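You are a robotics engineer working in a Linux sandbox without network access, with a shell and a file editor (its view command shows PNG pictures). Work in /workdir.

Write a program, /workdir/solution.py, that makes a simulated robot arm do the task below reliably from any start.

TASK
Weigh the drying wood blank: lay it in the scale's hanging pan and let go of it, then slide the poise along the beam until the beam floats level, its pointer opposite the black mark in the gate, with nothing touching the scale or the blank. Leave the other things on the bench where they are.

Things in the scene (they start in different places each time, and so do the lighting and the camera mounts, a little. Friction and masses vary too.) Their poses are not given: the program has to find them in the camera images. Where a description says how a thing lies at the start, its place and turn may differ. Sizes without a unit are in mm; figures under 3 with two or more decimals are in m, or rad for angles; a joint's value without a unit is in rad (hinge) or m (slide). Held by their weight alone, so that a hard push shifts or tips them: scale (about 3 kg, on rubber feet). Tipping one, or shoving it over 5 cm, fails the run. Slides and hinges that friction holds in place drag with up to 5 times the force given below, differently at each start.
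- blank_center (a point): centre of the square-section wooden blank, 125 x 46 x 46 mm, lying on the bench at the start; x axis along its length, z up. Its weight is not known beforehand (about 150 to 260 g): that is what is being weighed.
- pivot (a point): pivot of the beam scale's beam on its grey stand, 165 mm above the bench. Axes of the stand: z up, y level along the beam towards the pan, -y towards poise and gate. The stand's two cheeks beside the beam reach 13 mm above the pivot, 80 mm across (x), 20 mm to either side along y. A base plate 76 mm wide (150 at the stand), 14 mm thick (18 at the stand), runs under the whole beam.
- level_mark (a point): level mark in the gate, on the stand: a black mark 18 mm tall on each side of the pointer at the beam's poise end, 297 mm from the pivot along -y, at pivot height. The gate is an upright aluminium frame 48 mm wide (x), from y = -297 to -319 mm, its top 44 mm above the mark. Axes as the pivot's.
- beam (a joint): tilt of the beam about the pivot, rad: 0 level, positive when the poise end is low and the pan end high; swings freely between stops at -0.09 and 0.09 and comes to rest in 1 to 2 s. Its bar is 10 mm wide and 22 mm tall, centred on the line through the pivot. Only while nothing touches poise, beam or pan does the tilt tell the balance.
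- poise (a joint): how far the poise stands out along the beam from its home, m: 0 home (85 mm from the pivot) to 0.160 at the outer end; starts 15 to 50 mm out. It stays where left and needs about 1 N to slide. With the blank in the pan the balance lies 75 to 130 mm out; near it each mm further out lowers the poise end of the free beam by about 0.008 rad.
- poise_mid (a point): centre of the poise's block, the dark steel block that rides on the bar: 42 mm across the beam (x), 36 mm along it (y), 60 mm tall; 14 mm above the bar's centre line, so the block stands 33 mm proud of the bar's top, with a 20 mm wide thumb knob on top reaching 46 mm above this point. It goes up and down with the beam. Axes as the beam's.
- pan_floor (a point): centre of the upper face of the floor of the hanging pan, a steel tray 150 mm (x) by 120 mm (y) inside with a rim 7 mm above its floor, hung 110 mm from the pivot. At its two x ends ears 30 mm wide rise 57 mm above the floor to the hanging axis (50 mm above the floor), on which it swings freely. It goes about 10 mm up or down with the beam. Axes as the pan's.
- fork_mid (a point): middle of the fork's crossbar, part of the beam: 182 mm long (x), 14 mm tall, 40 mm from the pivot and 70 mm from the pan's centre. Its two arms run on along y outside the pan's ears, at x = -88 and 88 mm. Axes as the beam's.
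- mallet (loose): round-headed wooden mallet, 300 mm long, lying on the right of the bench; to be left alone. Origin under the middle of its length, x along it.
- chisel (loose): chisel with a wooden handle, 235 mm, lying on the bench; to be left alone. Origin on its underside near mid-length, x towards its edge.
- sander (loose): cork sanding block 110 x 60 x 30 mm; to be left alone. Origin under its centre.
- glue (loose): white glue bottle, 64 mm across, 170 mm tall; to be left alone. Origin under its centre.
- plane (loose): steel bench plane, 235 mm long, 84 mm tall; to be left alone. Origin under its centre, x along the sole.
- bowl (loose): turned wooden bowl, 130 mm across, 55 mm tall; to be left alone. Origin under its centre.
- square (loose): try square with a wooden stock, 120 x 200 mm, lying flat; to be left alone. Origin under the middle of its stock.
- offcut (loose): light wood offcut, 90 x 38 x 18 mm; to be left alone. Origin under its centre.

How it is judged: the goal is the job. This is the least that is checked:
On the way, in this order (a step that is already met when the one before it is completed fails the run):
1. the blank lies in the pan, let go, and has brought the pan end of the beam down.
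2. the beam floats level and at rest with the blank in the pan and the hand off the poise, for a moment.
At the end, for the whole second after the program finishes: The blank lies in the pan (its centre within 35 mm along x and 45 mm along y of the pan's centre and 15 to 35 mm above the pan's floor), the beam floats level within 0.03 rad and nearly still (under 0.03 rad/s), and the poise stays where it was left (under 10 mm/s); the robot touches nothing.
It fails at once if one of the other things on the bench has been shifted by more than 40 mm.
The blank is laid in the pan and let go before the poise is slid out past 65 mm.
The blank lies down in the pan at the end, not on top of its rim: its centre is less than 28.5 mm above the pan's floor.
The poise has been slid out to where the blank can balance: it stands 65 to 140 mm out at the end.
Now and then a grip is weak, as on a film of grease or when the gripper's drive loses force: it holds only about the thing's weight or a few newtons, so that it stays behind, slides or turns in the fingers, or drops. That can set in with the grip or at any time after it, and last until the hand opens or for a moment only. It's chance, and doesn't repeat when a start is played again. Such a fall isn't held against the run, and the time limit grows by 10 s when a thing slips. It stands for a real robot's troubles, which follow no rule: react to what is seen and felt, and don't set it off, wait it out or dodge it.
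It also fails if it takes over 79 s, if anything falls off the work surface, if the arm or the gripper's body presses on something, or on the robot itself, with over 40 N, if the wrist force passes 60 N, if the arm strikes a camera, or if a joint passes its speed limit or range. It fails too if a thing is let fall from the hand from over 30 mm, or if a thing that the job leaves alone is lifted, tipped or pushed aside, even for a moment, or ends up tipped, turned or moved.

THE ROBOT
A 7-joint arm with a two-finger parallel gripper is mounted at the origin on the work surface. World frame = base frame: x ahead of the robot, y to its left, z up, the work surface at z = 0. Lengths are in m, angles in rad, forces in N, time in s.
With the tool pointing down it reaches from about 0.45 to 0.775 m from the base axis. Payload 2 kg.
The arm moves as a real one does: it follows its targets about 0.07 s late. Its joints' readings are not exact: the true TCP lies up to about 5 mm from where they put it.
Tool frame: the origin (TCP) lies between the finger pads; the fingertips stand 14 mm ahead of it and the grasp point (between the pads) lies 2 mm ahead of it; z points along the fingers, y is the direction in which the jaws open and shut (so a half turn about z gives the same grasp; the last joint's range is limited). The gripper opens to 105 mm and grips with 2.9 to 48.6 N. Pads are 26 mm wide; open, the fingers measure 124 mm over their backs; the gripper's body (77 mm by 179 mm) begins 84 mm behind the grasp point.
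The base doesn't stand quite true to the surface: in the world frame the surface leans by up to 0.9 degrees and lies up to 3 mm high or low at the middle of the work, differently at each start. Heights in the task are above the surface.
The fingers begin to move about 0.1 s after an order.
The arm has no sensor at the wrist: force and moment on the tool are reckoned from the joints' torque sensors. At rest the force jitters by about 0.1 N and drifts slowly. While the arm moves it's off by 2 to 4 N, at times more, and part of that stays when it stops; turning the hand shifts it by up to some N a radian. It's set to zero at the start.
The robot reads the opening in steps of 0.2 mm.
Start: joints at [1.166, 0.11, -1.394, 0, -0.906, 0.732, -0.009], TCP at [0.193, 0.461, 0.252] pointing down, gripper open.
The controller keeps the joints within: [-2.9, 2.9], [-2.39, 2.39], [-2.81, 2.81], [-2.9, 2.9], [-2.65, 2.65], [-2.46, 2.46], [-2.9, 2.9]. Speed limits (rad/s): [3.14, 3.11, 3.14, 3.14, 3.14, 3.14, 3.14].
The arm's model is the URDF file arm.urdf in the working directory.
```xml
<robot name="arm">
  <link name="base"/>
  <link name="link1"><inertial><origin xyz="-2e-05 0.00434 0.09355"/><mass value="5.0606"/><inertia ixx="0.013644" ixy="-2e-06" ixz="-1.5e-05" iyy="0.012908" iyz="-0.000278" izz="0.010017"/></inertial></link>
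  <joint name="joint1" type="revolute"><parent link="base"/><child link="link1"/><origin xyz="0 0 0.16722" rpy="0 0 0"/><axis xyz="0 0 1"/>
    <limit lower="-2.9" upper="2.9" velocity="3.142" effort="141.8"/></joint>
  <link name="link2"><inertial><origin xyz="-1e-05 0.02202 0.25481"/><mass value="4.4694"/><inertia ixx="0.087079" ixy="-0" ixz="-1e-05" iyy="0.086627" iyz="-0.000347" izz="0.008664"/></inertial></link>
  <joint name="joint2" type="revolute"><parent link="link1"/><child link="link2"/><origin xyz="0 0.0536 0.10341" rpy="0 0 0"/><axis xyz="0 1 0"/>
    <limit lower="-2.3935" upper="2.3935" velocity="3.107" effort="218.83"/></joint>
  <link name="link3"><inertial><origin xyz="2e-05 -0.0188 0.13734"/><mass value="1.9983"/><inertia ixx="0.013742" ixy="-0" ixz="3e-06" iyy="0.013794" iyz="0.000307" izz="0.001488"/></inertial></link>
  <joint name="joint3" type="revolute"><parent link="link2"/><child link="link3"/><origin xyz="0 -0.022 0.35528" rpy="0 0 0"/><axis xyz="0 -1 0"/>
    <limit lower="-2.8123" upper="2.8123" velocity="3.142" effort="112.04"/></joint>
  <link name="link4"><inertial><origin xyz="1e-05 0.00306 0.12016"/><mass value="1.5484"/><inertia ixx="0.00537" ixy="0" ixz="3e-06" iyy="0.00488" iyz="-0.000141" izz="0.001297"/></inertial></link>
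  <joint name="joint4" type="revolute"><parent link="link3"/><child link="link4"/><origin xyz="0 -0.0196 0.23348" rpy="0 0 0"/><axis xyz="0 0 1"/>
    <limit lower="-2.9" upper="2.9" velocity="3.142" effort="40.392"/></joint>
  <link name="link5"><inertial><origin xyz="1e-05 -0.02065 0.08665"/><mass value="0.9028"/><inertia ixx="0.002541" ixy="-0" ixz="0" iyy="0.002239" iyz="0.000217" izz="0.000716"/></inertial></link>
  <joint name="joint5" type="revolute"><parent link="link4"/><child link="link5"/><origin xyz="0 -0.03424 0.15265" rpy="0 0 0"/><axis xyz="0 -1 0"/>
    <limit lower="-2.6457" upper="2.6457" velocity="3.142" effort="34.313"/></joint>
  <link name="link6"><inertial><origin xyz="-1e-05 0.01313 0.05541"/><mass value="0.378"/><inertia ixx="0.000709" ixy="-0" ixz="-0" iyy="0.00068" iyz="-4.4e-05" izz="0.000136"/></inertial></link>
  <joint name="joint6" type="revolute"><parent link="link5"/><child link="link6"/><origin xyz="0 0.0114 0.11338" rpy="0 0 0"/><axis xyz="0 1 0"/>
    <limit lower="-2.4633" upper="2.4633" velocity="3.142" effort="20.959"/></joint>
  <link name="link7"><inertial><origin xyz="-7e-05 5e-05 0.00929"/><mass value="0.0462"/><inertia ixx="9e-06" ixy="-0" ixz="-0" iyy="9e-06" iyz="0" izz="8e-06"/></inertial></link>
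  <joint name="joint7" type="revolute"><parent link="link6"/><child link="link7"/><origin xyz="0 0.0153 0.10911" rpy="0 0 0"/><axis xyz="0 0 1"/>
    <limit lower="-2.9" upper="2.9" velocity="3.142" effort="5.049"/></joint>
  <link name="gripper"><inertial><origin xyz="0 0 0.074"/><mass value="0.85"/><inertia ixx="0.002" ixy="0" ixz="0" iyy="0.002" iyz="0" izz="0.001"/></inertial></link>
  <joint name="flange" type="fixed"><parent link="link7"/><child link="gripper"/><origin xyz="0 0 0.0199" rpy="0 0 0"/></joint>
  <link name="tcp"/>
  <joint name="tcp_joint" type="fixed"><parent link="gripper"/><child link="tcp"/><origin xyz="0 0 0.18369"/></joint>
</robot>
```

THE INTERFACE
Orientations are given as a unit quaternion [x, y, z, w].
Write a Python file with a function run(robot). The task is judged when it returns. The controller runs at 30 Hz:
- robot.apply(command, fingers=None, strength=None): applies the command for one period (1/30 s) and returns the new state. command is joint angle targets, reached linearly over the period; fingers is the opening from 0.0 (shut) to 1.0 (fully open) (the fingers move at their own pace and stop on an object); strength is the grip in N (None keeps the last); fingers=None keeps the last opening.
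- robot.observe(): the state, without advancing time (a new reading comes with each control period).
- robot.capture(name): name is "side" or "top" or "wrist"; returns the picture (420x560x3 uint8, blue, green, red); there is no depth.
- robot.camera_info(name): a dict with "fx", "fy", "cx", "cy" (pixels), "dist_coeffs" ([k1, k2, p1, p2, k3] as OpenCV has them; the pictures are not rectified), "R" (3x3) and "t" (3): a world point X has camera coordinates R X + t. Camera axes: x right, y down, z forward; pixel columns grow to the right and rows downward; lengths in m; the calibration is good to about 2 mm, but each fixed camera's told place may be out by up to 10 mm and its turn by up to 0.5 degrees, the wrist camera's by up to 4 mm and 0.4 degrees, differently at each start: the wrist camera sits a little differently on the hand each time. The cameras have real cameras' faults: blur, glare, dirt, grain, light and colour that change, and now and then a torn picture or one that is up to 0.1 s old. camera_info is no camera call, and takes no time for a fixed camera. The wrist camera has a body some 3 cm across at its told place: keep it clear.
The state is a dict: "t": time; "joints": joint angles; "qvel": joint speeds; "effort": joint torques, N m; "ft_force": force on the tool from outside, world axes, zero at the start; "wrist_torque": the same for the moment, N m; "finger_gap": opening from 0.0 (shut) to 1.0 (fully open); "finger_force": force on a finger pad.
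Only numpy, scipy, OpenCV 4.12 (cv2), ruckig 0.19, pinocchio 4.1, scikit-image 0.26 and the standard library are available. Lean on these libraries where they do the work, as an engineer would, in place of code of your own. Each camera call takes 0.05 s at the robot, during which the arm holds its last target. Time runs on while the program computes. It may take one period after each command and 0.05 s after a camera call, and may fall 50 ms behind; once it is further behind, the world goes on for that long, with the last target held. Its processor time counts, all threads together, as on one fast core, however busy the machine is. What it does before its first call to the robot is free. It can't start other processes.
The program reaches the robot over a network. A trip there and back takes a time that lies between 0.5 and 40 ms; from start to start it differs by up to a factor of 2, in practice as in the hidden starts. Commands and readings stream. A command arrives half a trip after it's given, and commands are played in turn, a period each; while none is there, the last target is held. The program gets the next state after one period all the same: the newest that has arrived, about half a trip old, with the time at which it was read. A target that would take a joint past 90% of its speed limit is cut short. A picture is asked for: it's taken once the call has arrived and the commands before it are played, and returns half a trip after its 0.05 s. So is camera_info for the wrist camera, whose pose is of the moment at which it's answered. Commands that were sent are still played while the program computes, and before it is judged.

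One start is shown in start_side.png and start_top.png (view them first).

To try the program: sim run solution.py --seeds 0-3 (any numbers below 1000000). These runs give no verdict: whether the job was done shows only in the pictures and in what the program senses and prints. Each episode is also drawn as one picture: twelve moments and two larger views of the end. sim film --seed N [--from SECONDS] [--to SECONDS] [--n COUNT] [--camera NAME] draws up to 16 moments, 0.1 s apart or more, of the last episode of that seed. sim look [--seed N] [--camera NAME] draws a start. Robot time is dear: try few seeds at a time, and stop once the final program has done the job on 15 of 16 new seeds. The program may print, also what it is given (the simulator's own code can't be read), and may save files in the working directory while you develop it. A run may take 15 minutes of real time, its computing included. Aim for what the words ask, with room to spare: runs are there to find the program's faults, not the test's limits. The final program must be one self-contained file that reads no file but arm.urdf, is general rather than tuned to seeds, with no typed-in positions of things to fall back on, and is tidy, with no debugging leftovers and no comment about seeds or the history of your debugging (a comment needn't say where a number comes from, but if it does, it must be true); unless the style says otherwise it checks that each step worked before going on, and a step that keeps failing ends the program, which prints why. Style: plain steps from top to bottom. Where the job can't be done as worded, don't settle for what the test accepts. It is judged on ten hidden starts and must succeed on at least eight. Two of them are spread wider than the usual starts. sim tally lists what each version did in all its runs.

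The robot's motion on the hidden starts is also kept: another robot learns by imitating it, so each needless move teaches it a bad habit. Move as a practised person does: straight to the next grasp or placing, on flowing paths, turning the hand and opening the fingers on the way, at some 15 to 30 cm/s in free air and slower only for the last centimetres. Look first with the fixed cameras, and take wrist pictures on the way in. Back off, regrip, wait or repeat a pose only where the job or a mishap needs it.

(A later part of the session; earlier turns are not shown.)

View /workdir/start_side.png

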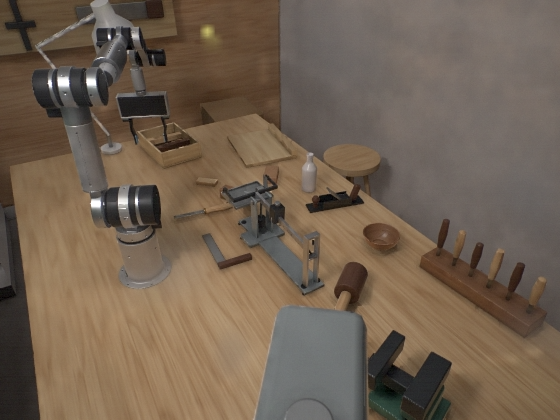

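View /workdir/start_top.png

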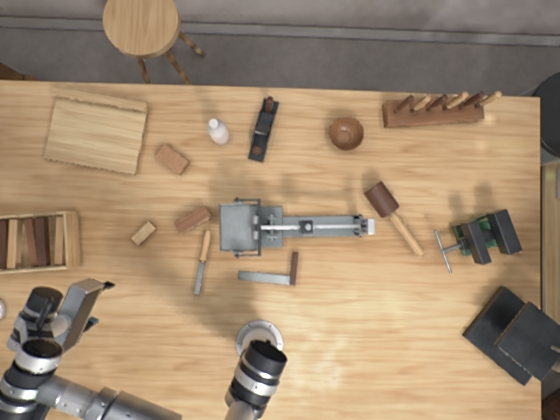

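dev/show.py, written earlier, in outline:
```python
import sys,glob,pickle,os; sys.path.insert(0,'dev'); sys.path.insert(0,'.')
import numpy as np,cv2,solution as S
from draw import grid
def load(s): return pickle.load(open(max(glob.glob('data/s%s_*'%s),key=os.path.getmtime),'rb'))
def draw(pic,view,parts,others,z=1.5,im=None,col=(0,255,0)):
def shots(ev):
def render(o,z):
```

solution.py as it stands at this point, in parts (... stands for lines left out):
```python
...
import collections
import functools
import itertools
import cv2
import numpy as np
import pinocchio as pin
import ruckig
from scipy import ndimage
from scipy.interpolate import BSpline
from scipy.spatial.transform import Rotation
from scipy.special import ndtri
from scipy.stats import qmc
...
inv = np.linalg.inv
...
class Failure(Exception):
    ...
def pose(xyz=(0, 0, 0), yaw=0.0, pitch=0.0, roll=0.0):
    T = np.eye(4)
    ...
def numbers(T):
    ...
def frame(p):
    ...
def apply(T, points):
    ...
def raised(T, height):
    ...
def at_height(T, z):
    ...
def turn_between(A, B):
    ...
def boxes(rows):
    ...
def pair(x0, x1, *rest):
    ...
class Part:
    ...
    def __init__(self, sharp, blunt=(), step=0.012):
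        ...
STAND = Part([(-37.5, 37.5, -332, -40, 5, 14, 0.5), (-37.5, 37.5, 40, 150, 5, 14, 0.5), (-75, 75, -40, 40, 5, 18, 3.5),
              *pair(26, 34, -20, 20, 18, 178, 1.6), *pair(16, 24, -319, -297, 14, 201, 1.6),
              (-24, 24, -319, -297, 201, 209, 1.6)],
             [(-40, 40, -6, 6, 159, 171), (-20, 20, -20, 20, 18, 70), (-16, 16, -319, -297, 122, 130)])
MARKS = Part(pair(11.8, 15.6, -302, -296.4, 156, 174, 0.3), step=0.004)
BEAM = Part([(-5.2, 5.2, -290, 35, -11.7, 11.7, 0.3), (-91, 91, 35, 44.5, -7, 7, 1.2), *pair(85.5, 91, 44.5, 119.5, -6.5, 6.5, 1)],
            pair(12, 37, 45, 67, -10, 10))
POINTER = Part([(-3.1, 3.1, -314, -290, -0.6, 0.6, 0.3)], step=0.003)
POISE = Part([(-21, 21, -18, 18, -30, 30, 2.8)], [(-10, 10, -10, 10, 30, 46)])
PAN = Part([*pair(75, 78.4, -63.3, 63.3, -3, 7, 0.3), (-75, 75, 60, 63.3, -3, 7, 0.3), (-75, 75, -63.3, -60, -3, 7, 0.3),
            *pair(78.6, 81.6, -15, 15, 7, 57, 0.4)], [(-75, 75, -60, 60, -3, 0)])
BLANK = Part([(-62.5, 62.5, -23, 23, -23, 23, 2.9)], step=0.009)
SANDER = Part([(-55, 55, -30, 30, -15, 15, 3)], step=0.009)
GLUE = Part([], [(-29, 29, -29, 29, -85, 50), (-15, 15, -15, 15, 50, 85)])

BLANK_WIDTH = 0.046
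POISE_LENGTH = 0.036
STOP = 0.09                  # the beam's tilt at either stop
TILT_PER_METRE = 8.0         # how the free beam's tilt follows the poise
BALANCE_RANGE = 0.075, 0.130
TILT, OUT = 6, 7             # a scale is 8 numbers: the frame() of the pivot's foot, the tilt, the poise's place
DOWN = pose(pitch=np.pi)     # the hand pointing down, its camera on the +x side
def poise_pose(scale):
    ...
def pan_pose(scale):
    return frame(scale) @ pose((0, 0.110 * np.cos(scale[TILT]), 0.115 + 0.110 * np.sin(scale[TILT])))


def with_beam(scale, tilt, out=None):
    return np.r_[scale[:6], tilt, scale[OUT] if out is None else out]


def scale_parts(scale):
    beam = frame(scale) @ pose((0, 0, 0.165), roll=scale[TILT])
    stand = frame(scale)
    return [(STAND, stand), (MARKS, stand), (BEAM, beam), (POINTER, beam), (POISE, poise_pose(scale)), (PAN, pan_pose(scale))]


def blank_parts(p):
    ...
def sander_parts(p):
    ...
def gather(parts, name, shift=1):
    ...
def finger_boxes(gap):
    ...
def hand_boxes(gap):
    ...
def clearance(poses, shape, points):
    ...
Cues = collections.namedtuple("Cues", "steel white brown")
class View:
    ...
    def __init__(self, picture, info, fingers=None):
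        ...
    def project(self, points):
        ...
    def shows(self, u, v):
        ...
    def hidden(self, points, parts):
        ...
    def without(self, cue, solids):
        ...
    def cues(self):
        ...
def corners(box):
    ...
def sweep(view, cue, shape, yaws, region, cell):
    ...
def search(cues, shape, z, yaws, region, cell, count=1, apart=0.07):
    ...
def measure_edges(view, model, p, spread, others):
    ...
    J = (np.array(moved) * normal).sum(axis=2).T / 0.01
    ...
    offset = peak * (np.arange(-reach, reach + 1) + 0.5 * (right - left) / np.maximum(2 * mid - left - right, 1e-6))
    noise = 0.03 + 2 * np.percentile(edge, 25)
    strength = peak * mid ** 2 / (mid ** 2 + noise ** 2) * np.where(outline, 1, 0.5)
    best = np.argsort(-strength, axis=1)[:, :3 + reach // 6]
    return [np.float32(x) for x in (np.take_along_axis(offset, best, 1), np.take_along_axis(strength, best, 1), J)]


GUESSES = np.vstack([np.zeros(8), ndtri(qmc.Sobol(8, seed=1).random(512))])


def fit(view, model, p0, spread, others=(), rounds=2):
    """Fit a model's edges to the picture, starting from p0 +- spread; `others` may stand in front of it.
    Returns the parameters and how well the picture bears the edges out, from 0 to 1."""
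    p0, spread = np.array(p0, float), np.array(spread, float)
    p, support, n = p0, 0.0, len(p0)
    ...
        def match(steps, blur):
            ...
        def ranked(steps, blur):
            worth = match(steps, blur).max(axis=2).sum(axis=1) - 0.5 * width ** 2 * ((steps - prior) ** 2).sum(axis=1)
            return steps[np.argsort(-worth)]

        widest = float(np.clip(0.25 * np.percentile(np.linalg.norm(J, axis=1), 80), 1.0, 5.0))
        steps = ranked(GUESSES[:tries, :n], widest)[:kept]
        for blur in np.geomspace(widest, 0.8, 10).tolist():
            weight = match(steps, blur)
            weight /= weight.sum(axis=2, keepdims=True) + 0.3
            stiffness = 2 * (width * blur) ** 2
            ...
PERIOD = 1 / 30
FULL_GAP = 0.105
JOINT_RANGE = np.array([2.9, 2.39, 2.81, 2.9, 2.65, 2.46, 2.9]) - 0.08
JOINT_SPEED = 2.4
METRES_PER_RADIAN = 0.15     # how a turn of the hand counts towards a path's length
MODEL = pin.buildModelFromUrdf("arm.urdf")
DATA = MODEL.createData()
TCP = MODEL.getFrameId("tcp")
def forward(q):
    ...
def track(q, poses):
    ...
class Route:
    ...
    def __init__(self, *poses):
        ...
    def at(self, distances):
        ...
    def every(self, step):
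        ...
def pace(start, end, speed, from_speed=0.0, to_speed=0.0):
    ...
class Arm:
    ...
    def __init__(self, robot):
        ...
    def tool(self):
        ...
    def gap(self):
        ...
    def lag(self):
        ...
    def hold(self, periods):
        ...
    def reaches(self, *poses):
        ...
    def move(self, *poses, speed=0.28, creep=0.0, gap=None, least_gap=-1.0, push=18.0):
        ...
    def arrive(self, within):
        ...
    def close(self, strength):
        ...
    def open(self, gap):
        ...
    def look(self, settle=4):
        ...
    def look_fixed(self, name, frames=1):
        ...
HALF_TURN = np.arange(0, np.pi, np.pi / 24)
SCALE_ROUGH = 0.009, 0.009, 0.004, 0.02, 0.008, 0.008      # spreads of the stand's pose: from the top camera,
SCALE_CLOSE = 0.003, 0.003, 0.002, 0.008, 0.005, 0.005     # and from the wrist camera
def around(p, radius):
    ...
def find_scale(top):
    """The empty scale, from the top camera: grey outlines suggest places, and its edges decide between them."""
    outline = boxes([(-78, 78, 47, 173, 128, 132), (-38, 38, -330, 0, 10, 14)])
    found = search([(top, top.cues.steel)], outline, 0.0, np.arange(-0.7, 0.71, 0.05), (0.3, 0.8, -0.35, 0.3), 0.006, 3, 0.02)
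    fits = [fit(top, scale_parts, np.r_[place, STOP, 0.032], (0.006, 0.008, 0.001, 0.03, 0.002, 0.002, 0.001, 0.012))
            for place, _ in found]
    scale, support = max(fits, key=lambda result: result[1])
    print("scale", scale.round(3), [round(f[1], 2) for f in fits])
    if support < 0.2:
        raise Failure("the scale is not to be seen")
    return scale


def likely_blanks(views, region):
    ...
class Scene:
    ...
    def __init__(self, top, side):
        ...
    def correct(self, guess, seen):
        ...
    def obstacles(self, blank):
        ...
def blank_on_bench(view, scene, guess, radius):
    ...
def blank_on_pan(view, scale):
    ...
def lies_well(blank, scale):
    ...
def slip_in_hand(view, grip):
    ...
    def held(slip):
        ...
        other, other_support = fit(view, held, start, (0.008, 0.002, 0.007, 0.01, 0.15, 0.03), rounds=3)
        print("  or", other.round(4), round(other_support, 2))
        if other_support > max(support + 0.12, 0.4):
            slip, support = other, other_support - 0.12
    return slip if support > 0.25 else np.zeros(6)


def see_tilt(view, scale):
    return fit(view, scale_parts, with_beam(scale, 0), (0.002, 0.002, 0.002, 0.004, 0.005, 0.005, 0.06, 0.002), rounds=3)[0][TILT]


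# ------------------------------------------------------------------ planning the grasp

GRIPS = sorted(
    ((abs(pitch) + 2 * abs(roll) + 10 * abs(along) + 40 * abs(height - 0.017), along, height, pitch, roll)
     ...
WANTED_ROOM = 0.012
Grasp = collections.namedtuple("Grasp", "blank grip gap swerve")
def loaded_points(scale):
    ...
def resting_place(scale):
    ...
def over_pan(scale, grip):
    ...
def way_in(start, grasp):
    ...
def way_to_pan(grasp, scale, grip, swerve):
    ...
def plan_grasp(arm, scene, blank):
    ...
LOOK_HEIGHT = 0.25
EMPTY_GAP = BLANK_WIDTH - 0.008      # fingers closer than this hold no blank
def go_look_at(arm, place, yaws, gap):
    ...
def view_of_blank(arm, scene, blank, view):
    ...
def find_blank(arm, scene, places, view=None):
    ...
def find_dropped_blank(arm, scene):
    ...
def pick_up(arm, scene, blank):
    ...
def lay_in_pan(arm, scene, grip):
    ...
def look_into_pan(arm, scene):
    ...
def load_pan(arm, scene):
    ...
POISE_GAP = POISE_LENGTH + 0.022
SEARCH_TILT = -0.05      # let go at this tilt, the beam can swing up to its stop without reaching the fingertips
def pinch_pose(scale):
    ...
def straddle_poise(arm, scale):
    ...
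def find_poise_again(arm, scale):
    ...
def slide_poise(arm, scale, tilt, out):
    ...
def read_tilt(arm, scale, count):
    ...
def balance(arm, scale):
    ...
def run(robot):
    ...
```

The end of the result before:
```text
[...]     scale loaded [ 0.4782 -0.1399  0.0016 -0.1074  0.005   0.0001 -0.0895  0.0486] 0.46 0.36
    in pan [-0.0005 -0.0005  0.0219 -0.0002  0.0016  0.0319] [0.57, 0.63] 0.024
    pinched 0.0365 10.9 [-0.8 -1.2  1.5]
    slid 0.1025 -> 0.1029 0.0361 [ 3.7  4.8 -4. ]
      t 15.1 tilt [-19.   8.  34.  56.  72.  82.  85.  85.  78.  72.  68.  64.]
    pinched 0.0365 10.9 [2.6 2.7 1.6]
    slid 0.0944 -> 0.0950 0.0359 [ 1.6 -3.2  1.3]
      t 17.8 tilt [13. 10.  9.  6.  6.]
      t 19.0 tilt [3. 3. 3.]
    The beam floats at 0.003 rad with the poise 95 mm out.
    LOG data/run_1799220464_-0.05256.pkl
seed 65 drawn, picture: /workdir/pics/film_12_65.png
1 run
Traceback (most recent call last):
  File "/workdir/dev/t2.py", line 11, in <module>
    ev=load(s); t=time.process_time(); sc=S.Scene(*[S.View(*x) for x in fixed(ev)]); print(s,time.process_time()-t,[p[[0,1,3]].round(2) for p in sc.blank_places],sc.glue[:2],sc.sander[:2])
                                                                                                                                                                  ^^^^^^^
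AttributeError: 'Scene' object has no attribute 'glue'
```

```bash
cd /workdir; ls; ls data; OMP_NUM_THREADS=1 python3 dev/show.py 37 2,3,4 1.15; cp pics/a.png pics/b.png; OMP_NUM_THREADS=1 python3 dev/show.py 23,65 0,1,2 1.15; python3 - <<'E'
import sys; sys.path.insert(0,'dev')
from show import *
cv2.imwrite('pics/a.png',np.vstack([cv2.imread('pics/b.png'),cv2.imread('pics/a.png')]))
for s in (37,23):
    ev=load(s); k=[i for i,e in enumerate(ev) if e[0]=='fit' and e[1]=='held'][-1]
    A=[e for e in ev[k:] if e[0]=='apply'][:50:3]
    for e in A: print(s,round(e[1]['t'],2),(S.forward(e[2])[:3,3]*1000).round(1),(S.forward(e[1]['joints'])[:3,3]*1000).round(1),e[1]['ft_force'].round(1),round(e[1]['finger_gap']*105,1))
E
```

View /workdir/pics/a.png

View /workdir/pics/film_10_37.png

```text
arm.urdf
data
dev
looks
pics
solution.py
start_side.png
start_top.png
layouts.pkl
p0_1799216827608.pkl
p0_1799216827768.pkl
p1.pkl
s106_19463.pkl
s11_19159.pkl
s11_20393.pkl
s1_18931.pkl
s23_20232.pkl
s37_20319.pkl
s4_18736.pkl
s50_19332.pkl
s65_20464.pkl
37 10.11 [471.5 164.8 239.1] [472.5 164.1 241.7] [ 4.   3.2 -2.2] 45.9
37 10.21 [471.7 164.9 237.6] [472.2 164.1 240.3] [ 4.4  2.7 -1.9] 45.9
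37 10.31 [472.5 165.2 231. ] [471.2 163.4 235.7] [ 4.1  3.4 -3. ] 45.9
37 10.41 [473.8 165.6 217.4] [472.4 162.8 227.2] [ 3.4  2.2 -2.6] 45.9
37 10.51 [474.8 166.  199.8] [473.9 163.3 212.4] [ 3.8  1.9 -2.5] 45.9
37 10.61 [475.4 166.2 182.3] [474.6 163.3 193.9] [ 3.2  2.9 -4.2] 45.9
37 10.71 [475.5 166.2 168.7] [474.6 163.  176.2] [ 4.   3.4 -3.6] 45.9
37 10.81 [475.6 166.2 160.9] [474.3 162.5 163.3] [ 3.9  0.8 -5.6] 45.9
37 10.91 [475.6 166.3 155.7] [474.7 162.9 157. ] [ 2.9  2.3 -5.3] 45.9
37 11.01 [475.6 166.3 150.6] [475.4 164.  153.3] [ 3.1  2.  -3.3] 45.9
37 11.11 [475.6 166.3 145.6] [475.9 165.  149.2] [ 3.4  2.4 -1.9] 45.9
37 11.21 [475.6 166.3 141. ] [475.8 165.9 144.3] [ 2.8  3.1 -0.5] 45.9
37 11.31 [475.6 166.3 139.4] [476.1 166.6 140.9] [1.  2.3 9.5] 45.9
37 11.41 [475.6 166.3 139.4] [476.7 167.4 141.1] [1.9 2.5 6.3] 45.9
37 11.51 [475.6 166.3 139.4] [476.6 167.4 140.9] [ 2.9  4.2 -0.4] 46.9
37 11.61 [475.6 166.3 139.4] [476.  167.4 140. ] [3.8 3.5 0.5] 54.6
37 11.71 [475.6 166.3 140. ] [475.8 167.1 139.7] [ 3.7  3.5 -0. ] 55.9
23 6.92 [498.  147.1 240.5] [498.4 146.  240.6] [-4.4 -7.6  0.4] 46.1
23 7.03 [498.1 147.4 239.1] [498.4 146.2 240.4] [-4.2 -8.   0.4] 46.1
23 7.12 [498.2 148.9 232.8] [498.5 147.  239.4] [-4.2 -8.5  1.5] 46.1
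23 7.22 [498.5 151.2 219.8] [498.3 150.  232.5] [-3.6 -6.4  1.9] 46.1
23 7.33 [498.7 152.9 202.8] [498.6 152.4 217.2] [-2.3 -6.6  2. ] 46.1
23 7.42 [498.8 153.8 185.9] [498.3 153.8 198.7] [-4.3 -6.4 -0.6] 46.1
23 7.53 [498.8 154.1 172.6] [497.9 154.2 181.6] [-3.6 -6.   0.3] 46.1
23 7.62 [498.8 154.2 165. ] [497.7 153.8 169.3] [-3.7 -5.2  0.7] 46.1
23 7.72 [498.8 154.2 159.9] [498.4 154.  163.2] [-3.4 -5.3  4.9] 46.1
23 7.83 [498.8 154.2 154.8] [499.2 154.6 159.3] [-3.3 -5.6  3.1] 46.1
23 7.92 [498.8 154.2 149.7] [499.2 154.7 154.2] [-3.3 -5.   3.6] 46.1
23 8.03 [498.8 154.2 145.2] [499.1 154.5 148.8] [-3.9 -5.9  3.6] 46.1
23 8.12 [498.8 154.2 143.6] [498.7 154.2 144.2] [-4.8 -5.9  3.4] 46.1
23 8.22 [498.8 154.2 143.5] [498.9 154.3 143.4] [-4.6 -5.6  4.9] 46.1
23 8.32 [498.8 154.2 143.5] [498.9 154.2 143.4] [-4.2 -5.7  3.4] 47.3
23 8.43 [498.8 154.2 143.5] [498.9 154.3 143.4] [-4.  -5.7  3.5] 54.8
23 8.53 [498.8 154.2 144.2] [498.9 154.3 143.4] [-3.8 -5.5  3.5] 55.9
```

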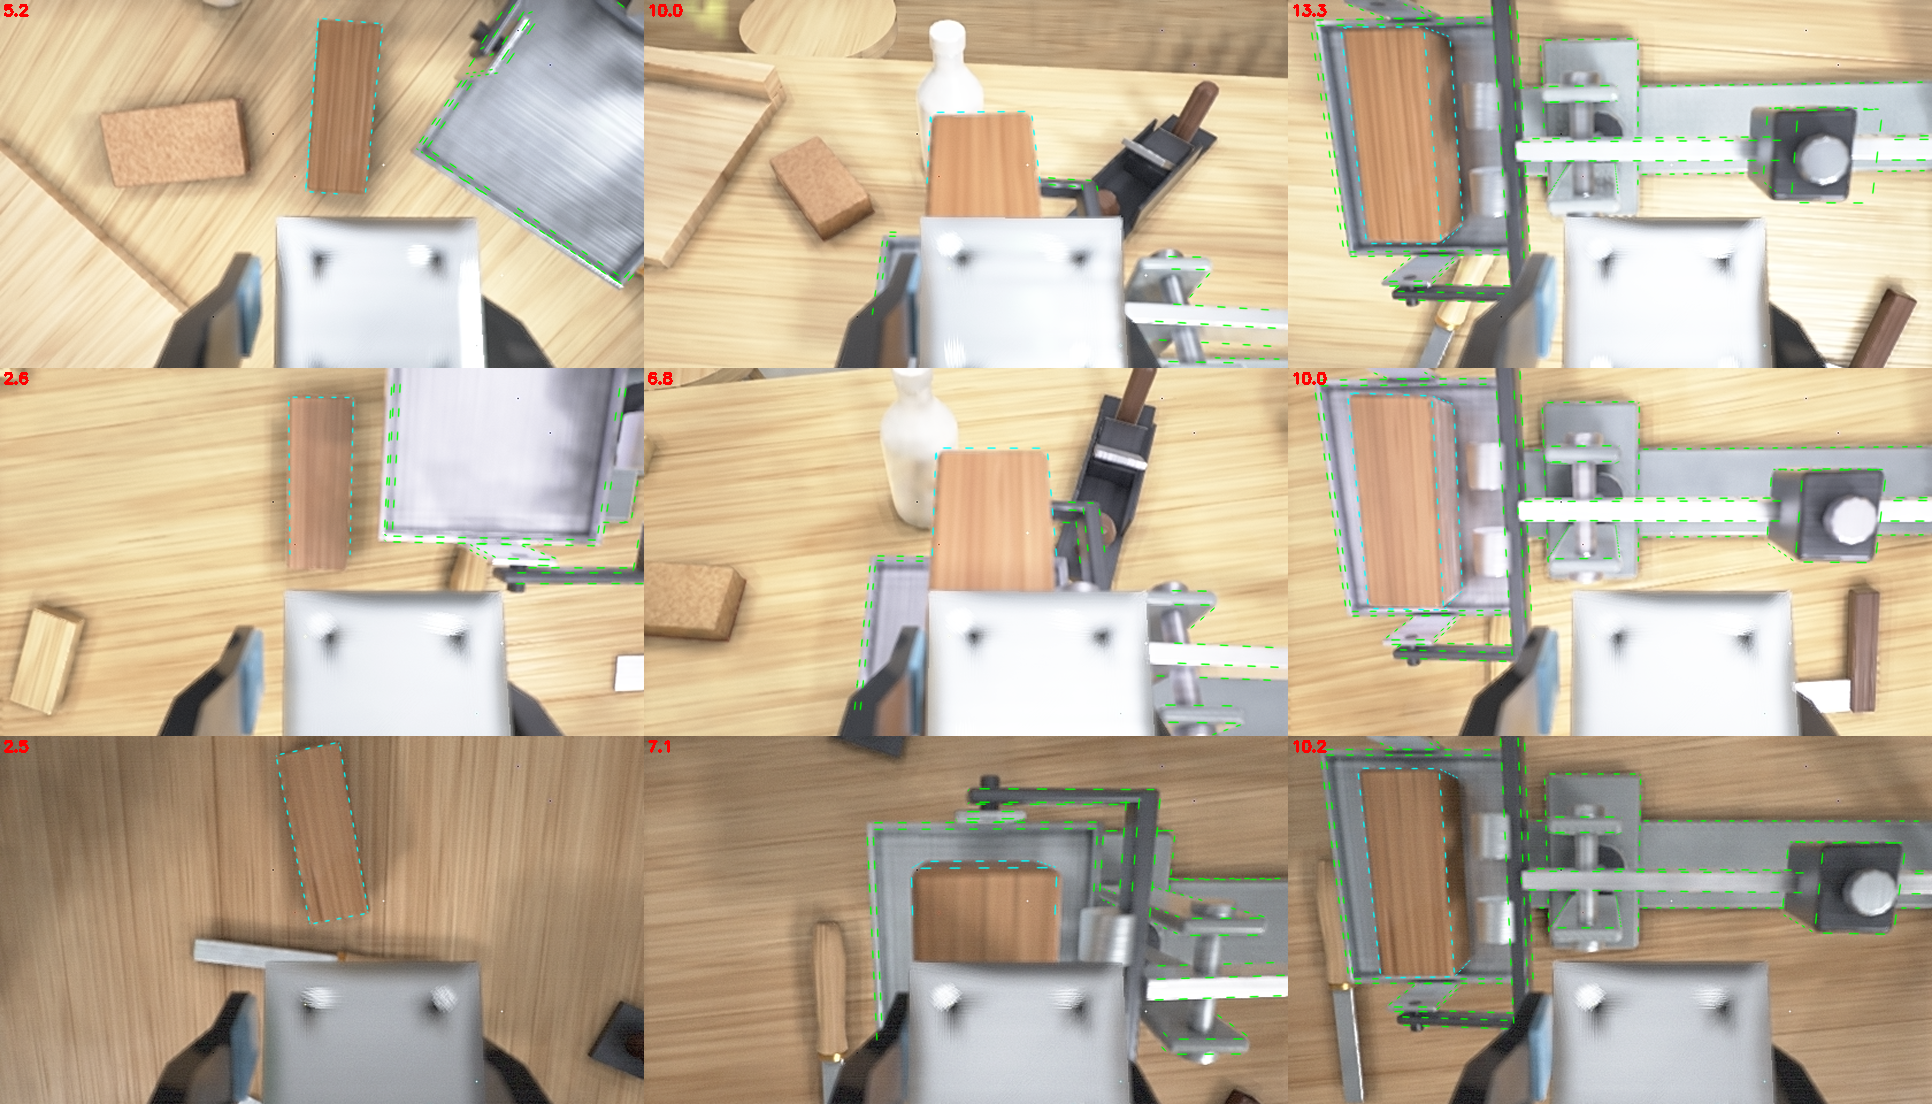

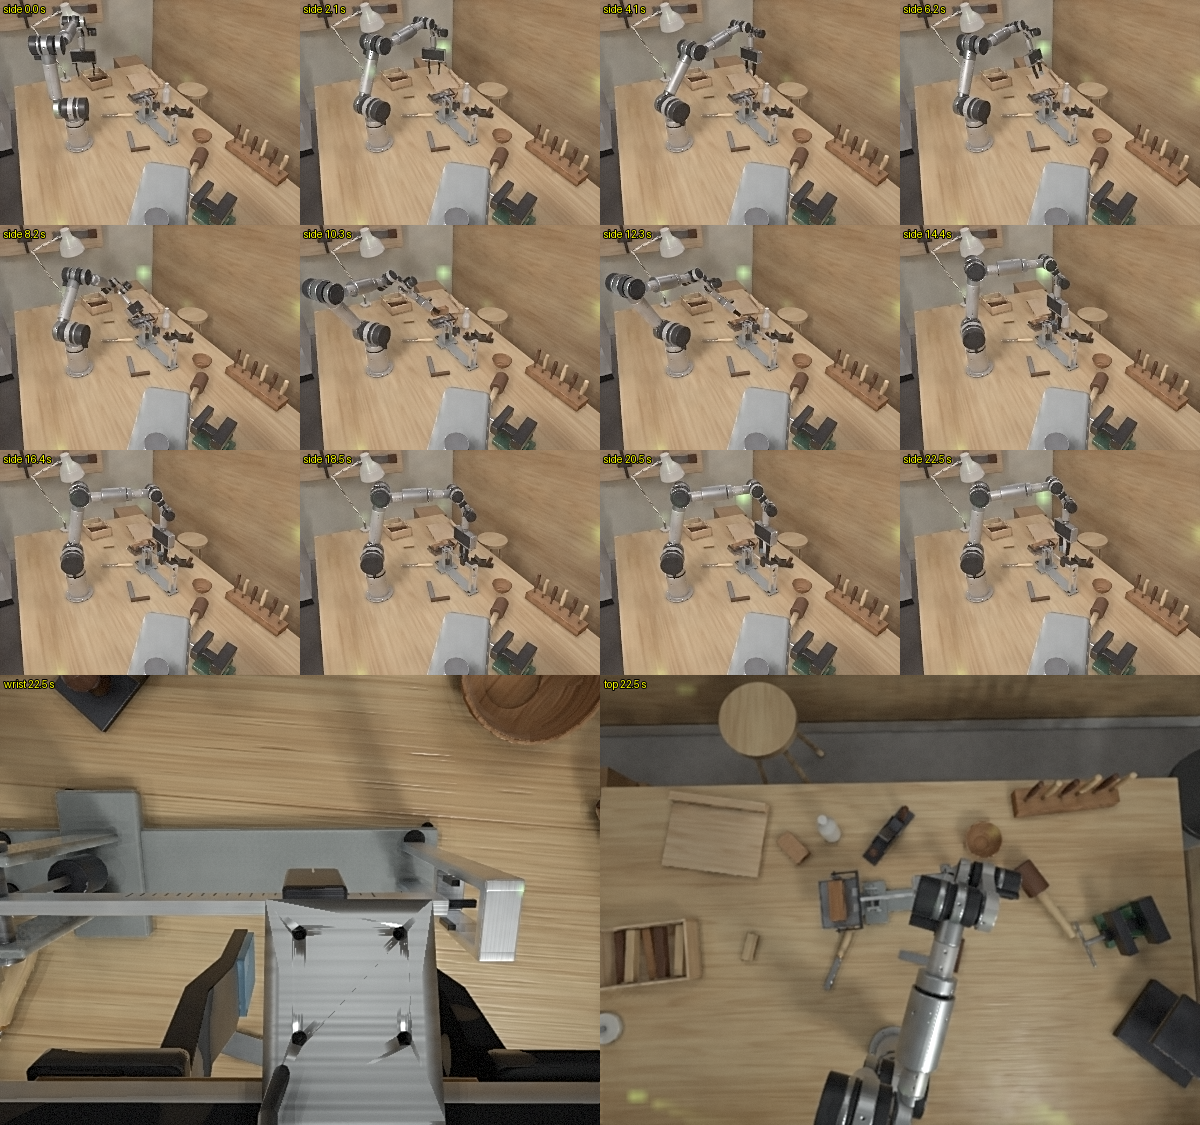

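```bash
cd /workdir; python3 - <<'E'
s=open('solution.py').read()
s=s.replace("stiffness = 2 * (width * blur) ** 2","stiffness = STIFF[0] * (width * blur) ** 2").replace("GUESSES = np.vstack","STIFF=[2]\nGUESSES = np.vstack")
s=s.replace("POISE = Part([(-21, 21, -18, 18, -30, 30, 2.8)], [(-10, 10, -10, 10, 30, 46)])","POISE = Part([(-21, 21, -18, 18, -30, 30, 2.8)], [(-10, 10, -10, 10, 30, 46)], step=0.007)")
s=s.replace('''def see_tilt(view, scale):''','''def with_poise_seen(view, scale, spread):
    """The scale with the poise's place fitted by itself: beside the stand's many edges its few would not count."""
    def poise(p):
        return [(POISE, poise_pose(with_beam(scale, scale[TILT], p[0])))]

    rest = [(part, T) for part, T in scale_parts(scale) if part is not POISE]
    (out,), support = max((fit(view, poise, [scale[OUT] + k * spread], [0.3 * spread], rest) for k in (-1, -0.5, 0, 0.5, 1)),
                          key=lambda result: result[1])
    return with_beam(scale, scale[TILT], out), support


def see_tilt(view, scale):''')
open('solution.py','w').write(s)
E
cat > dev/t4.py <<'E'
import sys,time,io,contextlib; sys.path.insert(0,'dev')
from show import *
np.set_printoptions(precision=1,suppress=True,linewidth=200)
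PP=lambda L:[(getattr(S,n),T) for n,T in L]
ims=[]
for s in (4,1,50,106,23,37,11,65):
    ev=load(s); sh=shots(ev); k=[i for i,o in enumerate(sh) if any(e[1]=='held' for e in o['fits'])][-1]
    e1=[e for e in sh[k]['fits'] if e[1]=='scale_parts'][0]; e2=[e for e in sh[k+1]['fits'] if e[1]=='scale_parts'][0]
    near=any(e[1]=='scale_parts' for e in sh[k-1]['fits'])
    for st in (2,6,15):
        S.STIFF[0]=st
        ref,su2=S.fit(sh[k+1]['view'],S.scale_parts,e2[2],(*S.SCALE_CLOSE,.002,.001),PP(e2[6]),3)
        row=[]
        for sp in (S.SCALE_ROUGH,S.SCALE_CLOSE):
            p,su=S.fit(sh[k]['view'],S.scale_parts,e1[2],(*sp,.001,.001),PP(e1[6]),3)
            row+=[S.numbers(S.inv(S.resting_place(ref))@S.resting_place(p))[:4]*1000,round(su,2)]
        print(s,near,st,*row,'prior',S.numbers(S.inv(S.resting_place(ref))@S.resting_place(e1[2]))[:4]*1000)
    S.STIFF[0]=6
    for d in (0,-.012,.012):
        p,su=S.with_poise_seen(sh[k+1]['view'],S.with_beam(ref,-.09,e2[2][7]+d),.02); print('   poise top %.1f -> %.1f'%(e2[2][7]*1e3,p[7]*1e3),round(su,2),end='')
    print()
    ims.append(draw(sh[k+1]['pic'],sh[k+1]['view'],[S.scale_parts(p)[4]],[],2)[100:450,700:])
cv2.imwrite('pics/a.png',grid(ims,4))
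E
OMP_NUM_THREADS=1 python3 dev/t4.py
```

View /workdir/pics/a.png

```text
4 False 2 [ 1.  -1.8  0.2 -0.7] 0.51 [ 1.1 -1.7 -0.5 -3.1] 0.42 prior [ -4.   -0.9  -4.1 -15.1]
4 False 6 [ 1.  -1.6 -0.4 -2.3] 0.5 [ 1.4 -1.4 -1.8 -7.2] 0.38 prior [ -4.   -0.8  -4.3 -15. ]
4 False 15 [ 1.2 -1.4 -1.4 -4.8] 0.47 [  1.6  -1.3  -3.2 -11.9] 0.34 prior [ -4.   -0.7  -4.5 -14.9]
   poise top 38.2 -> 38.5 0.45   poise top 38.2 -> 38.5 0.46   poise top 38.2 -> 38.5 0.45
1 True 2 [ 0.7 -1.1 -2.4 -4.5] 0.53 [ 0.7 -1.1 -2.4 -5.2] 0.41 prior [ 1.8 -4.5 -1.2 -1.9]
1 True 6 [ 0.9 -1.1 -2.5 -5.7] 0.5 [ 0.7 -1.1 -2.1 -4.8] 0.4 prior [ 1.8 -4.5 -1.  -1.7]
1 True 15 [ 0.9 -1.1 -2.2 -5.7] 0.48 [ 0.5 -1.3 -1.6 -1.4] 0.35 prior [ 1.8 -4.6 -0.8 -1.5]
   poise top 26.5 -> 26.9 0.52   poise top 26.5 -> 26.9 0.52   poise top 26.5 -> 26.9 0.52
50 True 2 [-1.6 -0.5 -0.4  1.8] 0.46 [-1.4 -0.4 -0.4  0.1] 0.39 prior [-3.6 -0.6  2.   1.7]
50 True 6 [-1.4 -0.4 -0.6 -0.1] 0.45 [-1.6 -0.4 -0.   1.4] 0.36 prior [-3.6 -0.5  2.   1.7]
50 True 15 [-1.4 -0.4 -0.4 -0.5] 0.42 [-1.8 -0.4  0.6  2.7] 0.32 prior [-3.6 -0.5  2.   1.4]
   poise top 23.9 -> 23.4 0.44   poise top 23.9 -> 23.3 0.44   poise top 23.9 -> 23.4 0.44
106 True 2 [ 0.2 -2.1  0.9 -4.2] 0.53 [ 0.2 -2.2  0.5 -4.3] 0.44 prior [-2.1 -5.5 -8.  -4. ]
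106 True 6 [ 0.2 -2.1  0.5 -3.9] 0.52 [ 0.3 -4.7 -4.2 -7. ] 0.4 prior [-2.1 -5.5 -8.2 -3.8]
106 True 15 [ 0.2 -4.6 -4.1 -6.3] 0.47 [ 0.2 -4.8 -5.4 -6.9] 0.37 prior [-2.2 -5.4 -8.5 -3.5]
   poise top 40.1 -> 49.2 0.48   poise top 40.1 -> 49.3 0.48   poise top 40.1 -> 49.3 0.48
23 True 2 [  0.2  -3.2  -3.4 -11.7] 0.46 [ 0.1 -3.4 -3.6 -9.8] 0.39 prior [-1.7 -7.8 -6.9  5.3]
23 True 6 [  0.3  -3.2  -3.5 -11. ] 0.46 [-1.  -4.1 -4.9  1.6] 0.28 prior [-1.7 -7.8 -6.8  5.6]
23 True 15 [ 0.2 -3.3 -3.7 -9. ] 0.44 [-0.6 -7.4 -6.4  5.5] 0.25 prior [-1.8 -7.8 -6.5  6.6]
   poise top 37.8 -> 39.2 0.53   poise top 37.8 -> 39.3 0.53   poise top 37.8 -> 39.3 0.53
37 True 2 [  5.6  -3.9  -5.2 -17.8] 0.4 [ 0.4 -2.7 -0.9  7.3] 0.27 prior [-2.1 -5.3  1.1  5.7]
37 True 6 [ 1.4 -2.7 -0.1 -1.3] 0.37 [-0.2 -0.6  2.   9.4] 0.25 prior [-2.1 -3.   3.   7.5]
37 True 15 [ 0.  -0.5  1.9 11.8] 0.3 [-1.2 -4.2  4.  10.1] 0.24 prior [-2.3 -3.   3.6  9.4]
   poise top 25.7 -> 26.2 0.4   poise top 25.7 -> 26.2 0.4   poise top 25.7 -> 26.3 0.4
11 False 2 [ 0.2 -1.2 -0.1 -0.5] 0.45 [ 0.1 -1.2 -0.  -0.5] 0.38 prior [-3.8  0.8 -1.   5. ]
11 False 6 [ 0.1 -1.2  0.  -0.5] 0.45 [ 0.1 -1.2  0.  -0.1] 0.38 prior [-3.8  0.8 -0.9  5.1]
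11 False 15 [ 0.2 -1.2  0.  -0.6] 0.44 [-0.  -1.2 -0.   0.5] 0.37 prior [-3.8  0.8 -0.9  5.1]
   poise top 19.9 -> 19.7 0.41   poise top 19.9 -> 19.6 0.41   poise top 19.9 -> 19.7 0.41
65 False 2 [-0.5 -1.7 -0.1  0.6] 0.5 [-0.4 -1.6 -0.6 -0.9] 0.41 prior [ 3.   0.3 -7.3 -5. ]
65 False 6 [-0.4 -1.7 -0.4 -0.3] 0.49 [-0.3 -1.6 -1.5 -3. ] 0.39 prior [ 3.   0.3 -7.4 -5. ]
65 False 15 [-0.4 -1.7 -0.9 -1.3] 0.48 [-0.  -3.6 -7.  -3.6] 0.34 prior [ 3.   0.3 -7.4 -5. ]
   poise top 48.5 -> 48.5 0.48   poise top 48.5 -> 48.5 0.48   poise top 48.5 -> 48.6 0.48
```

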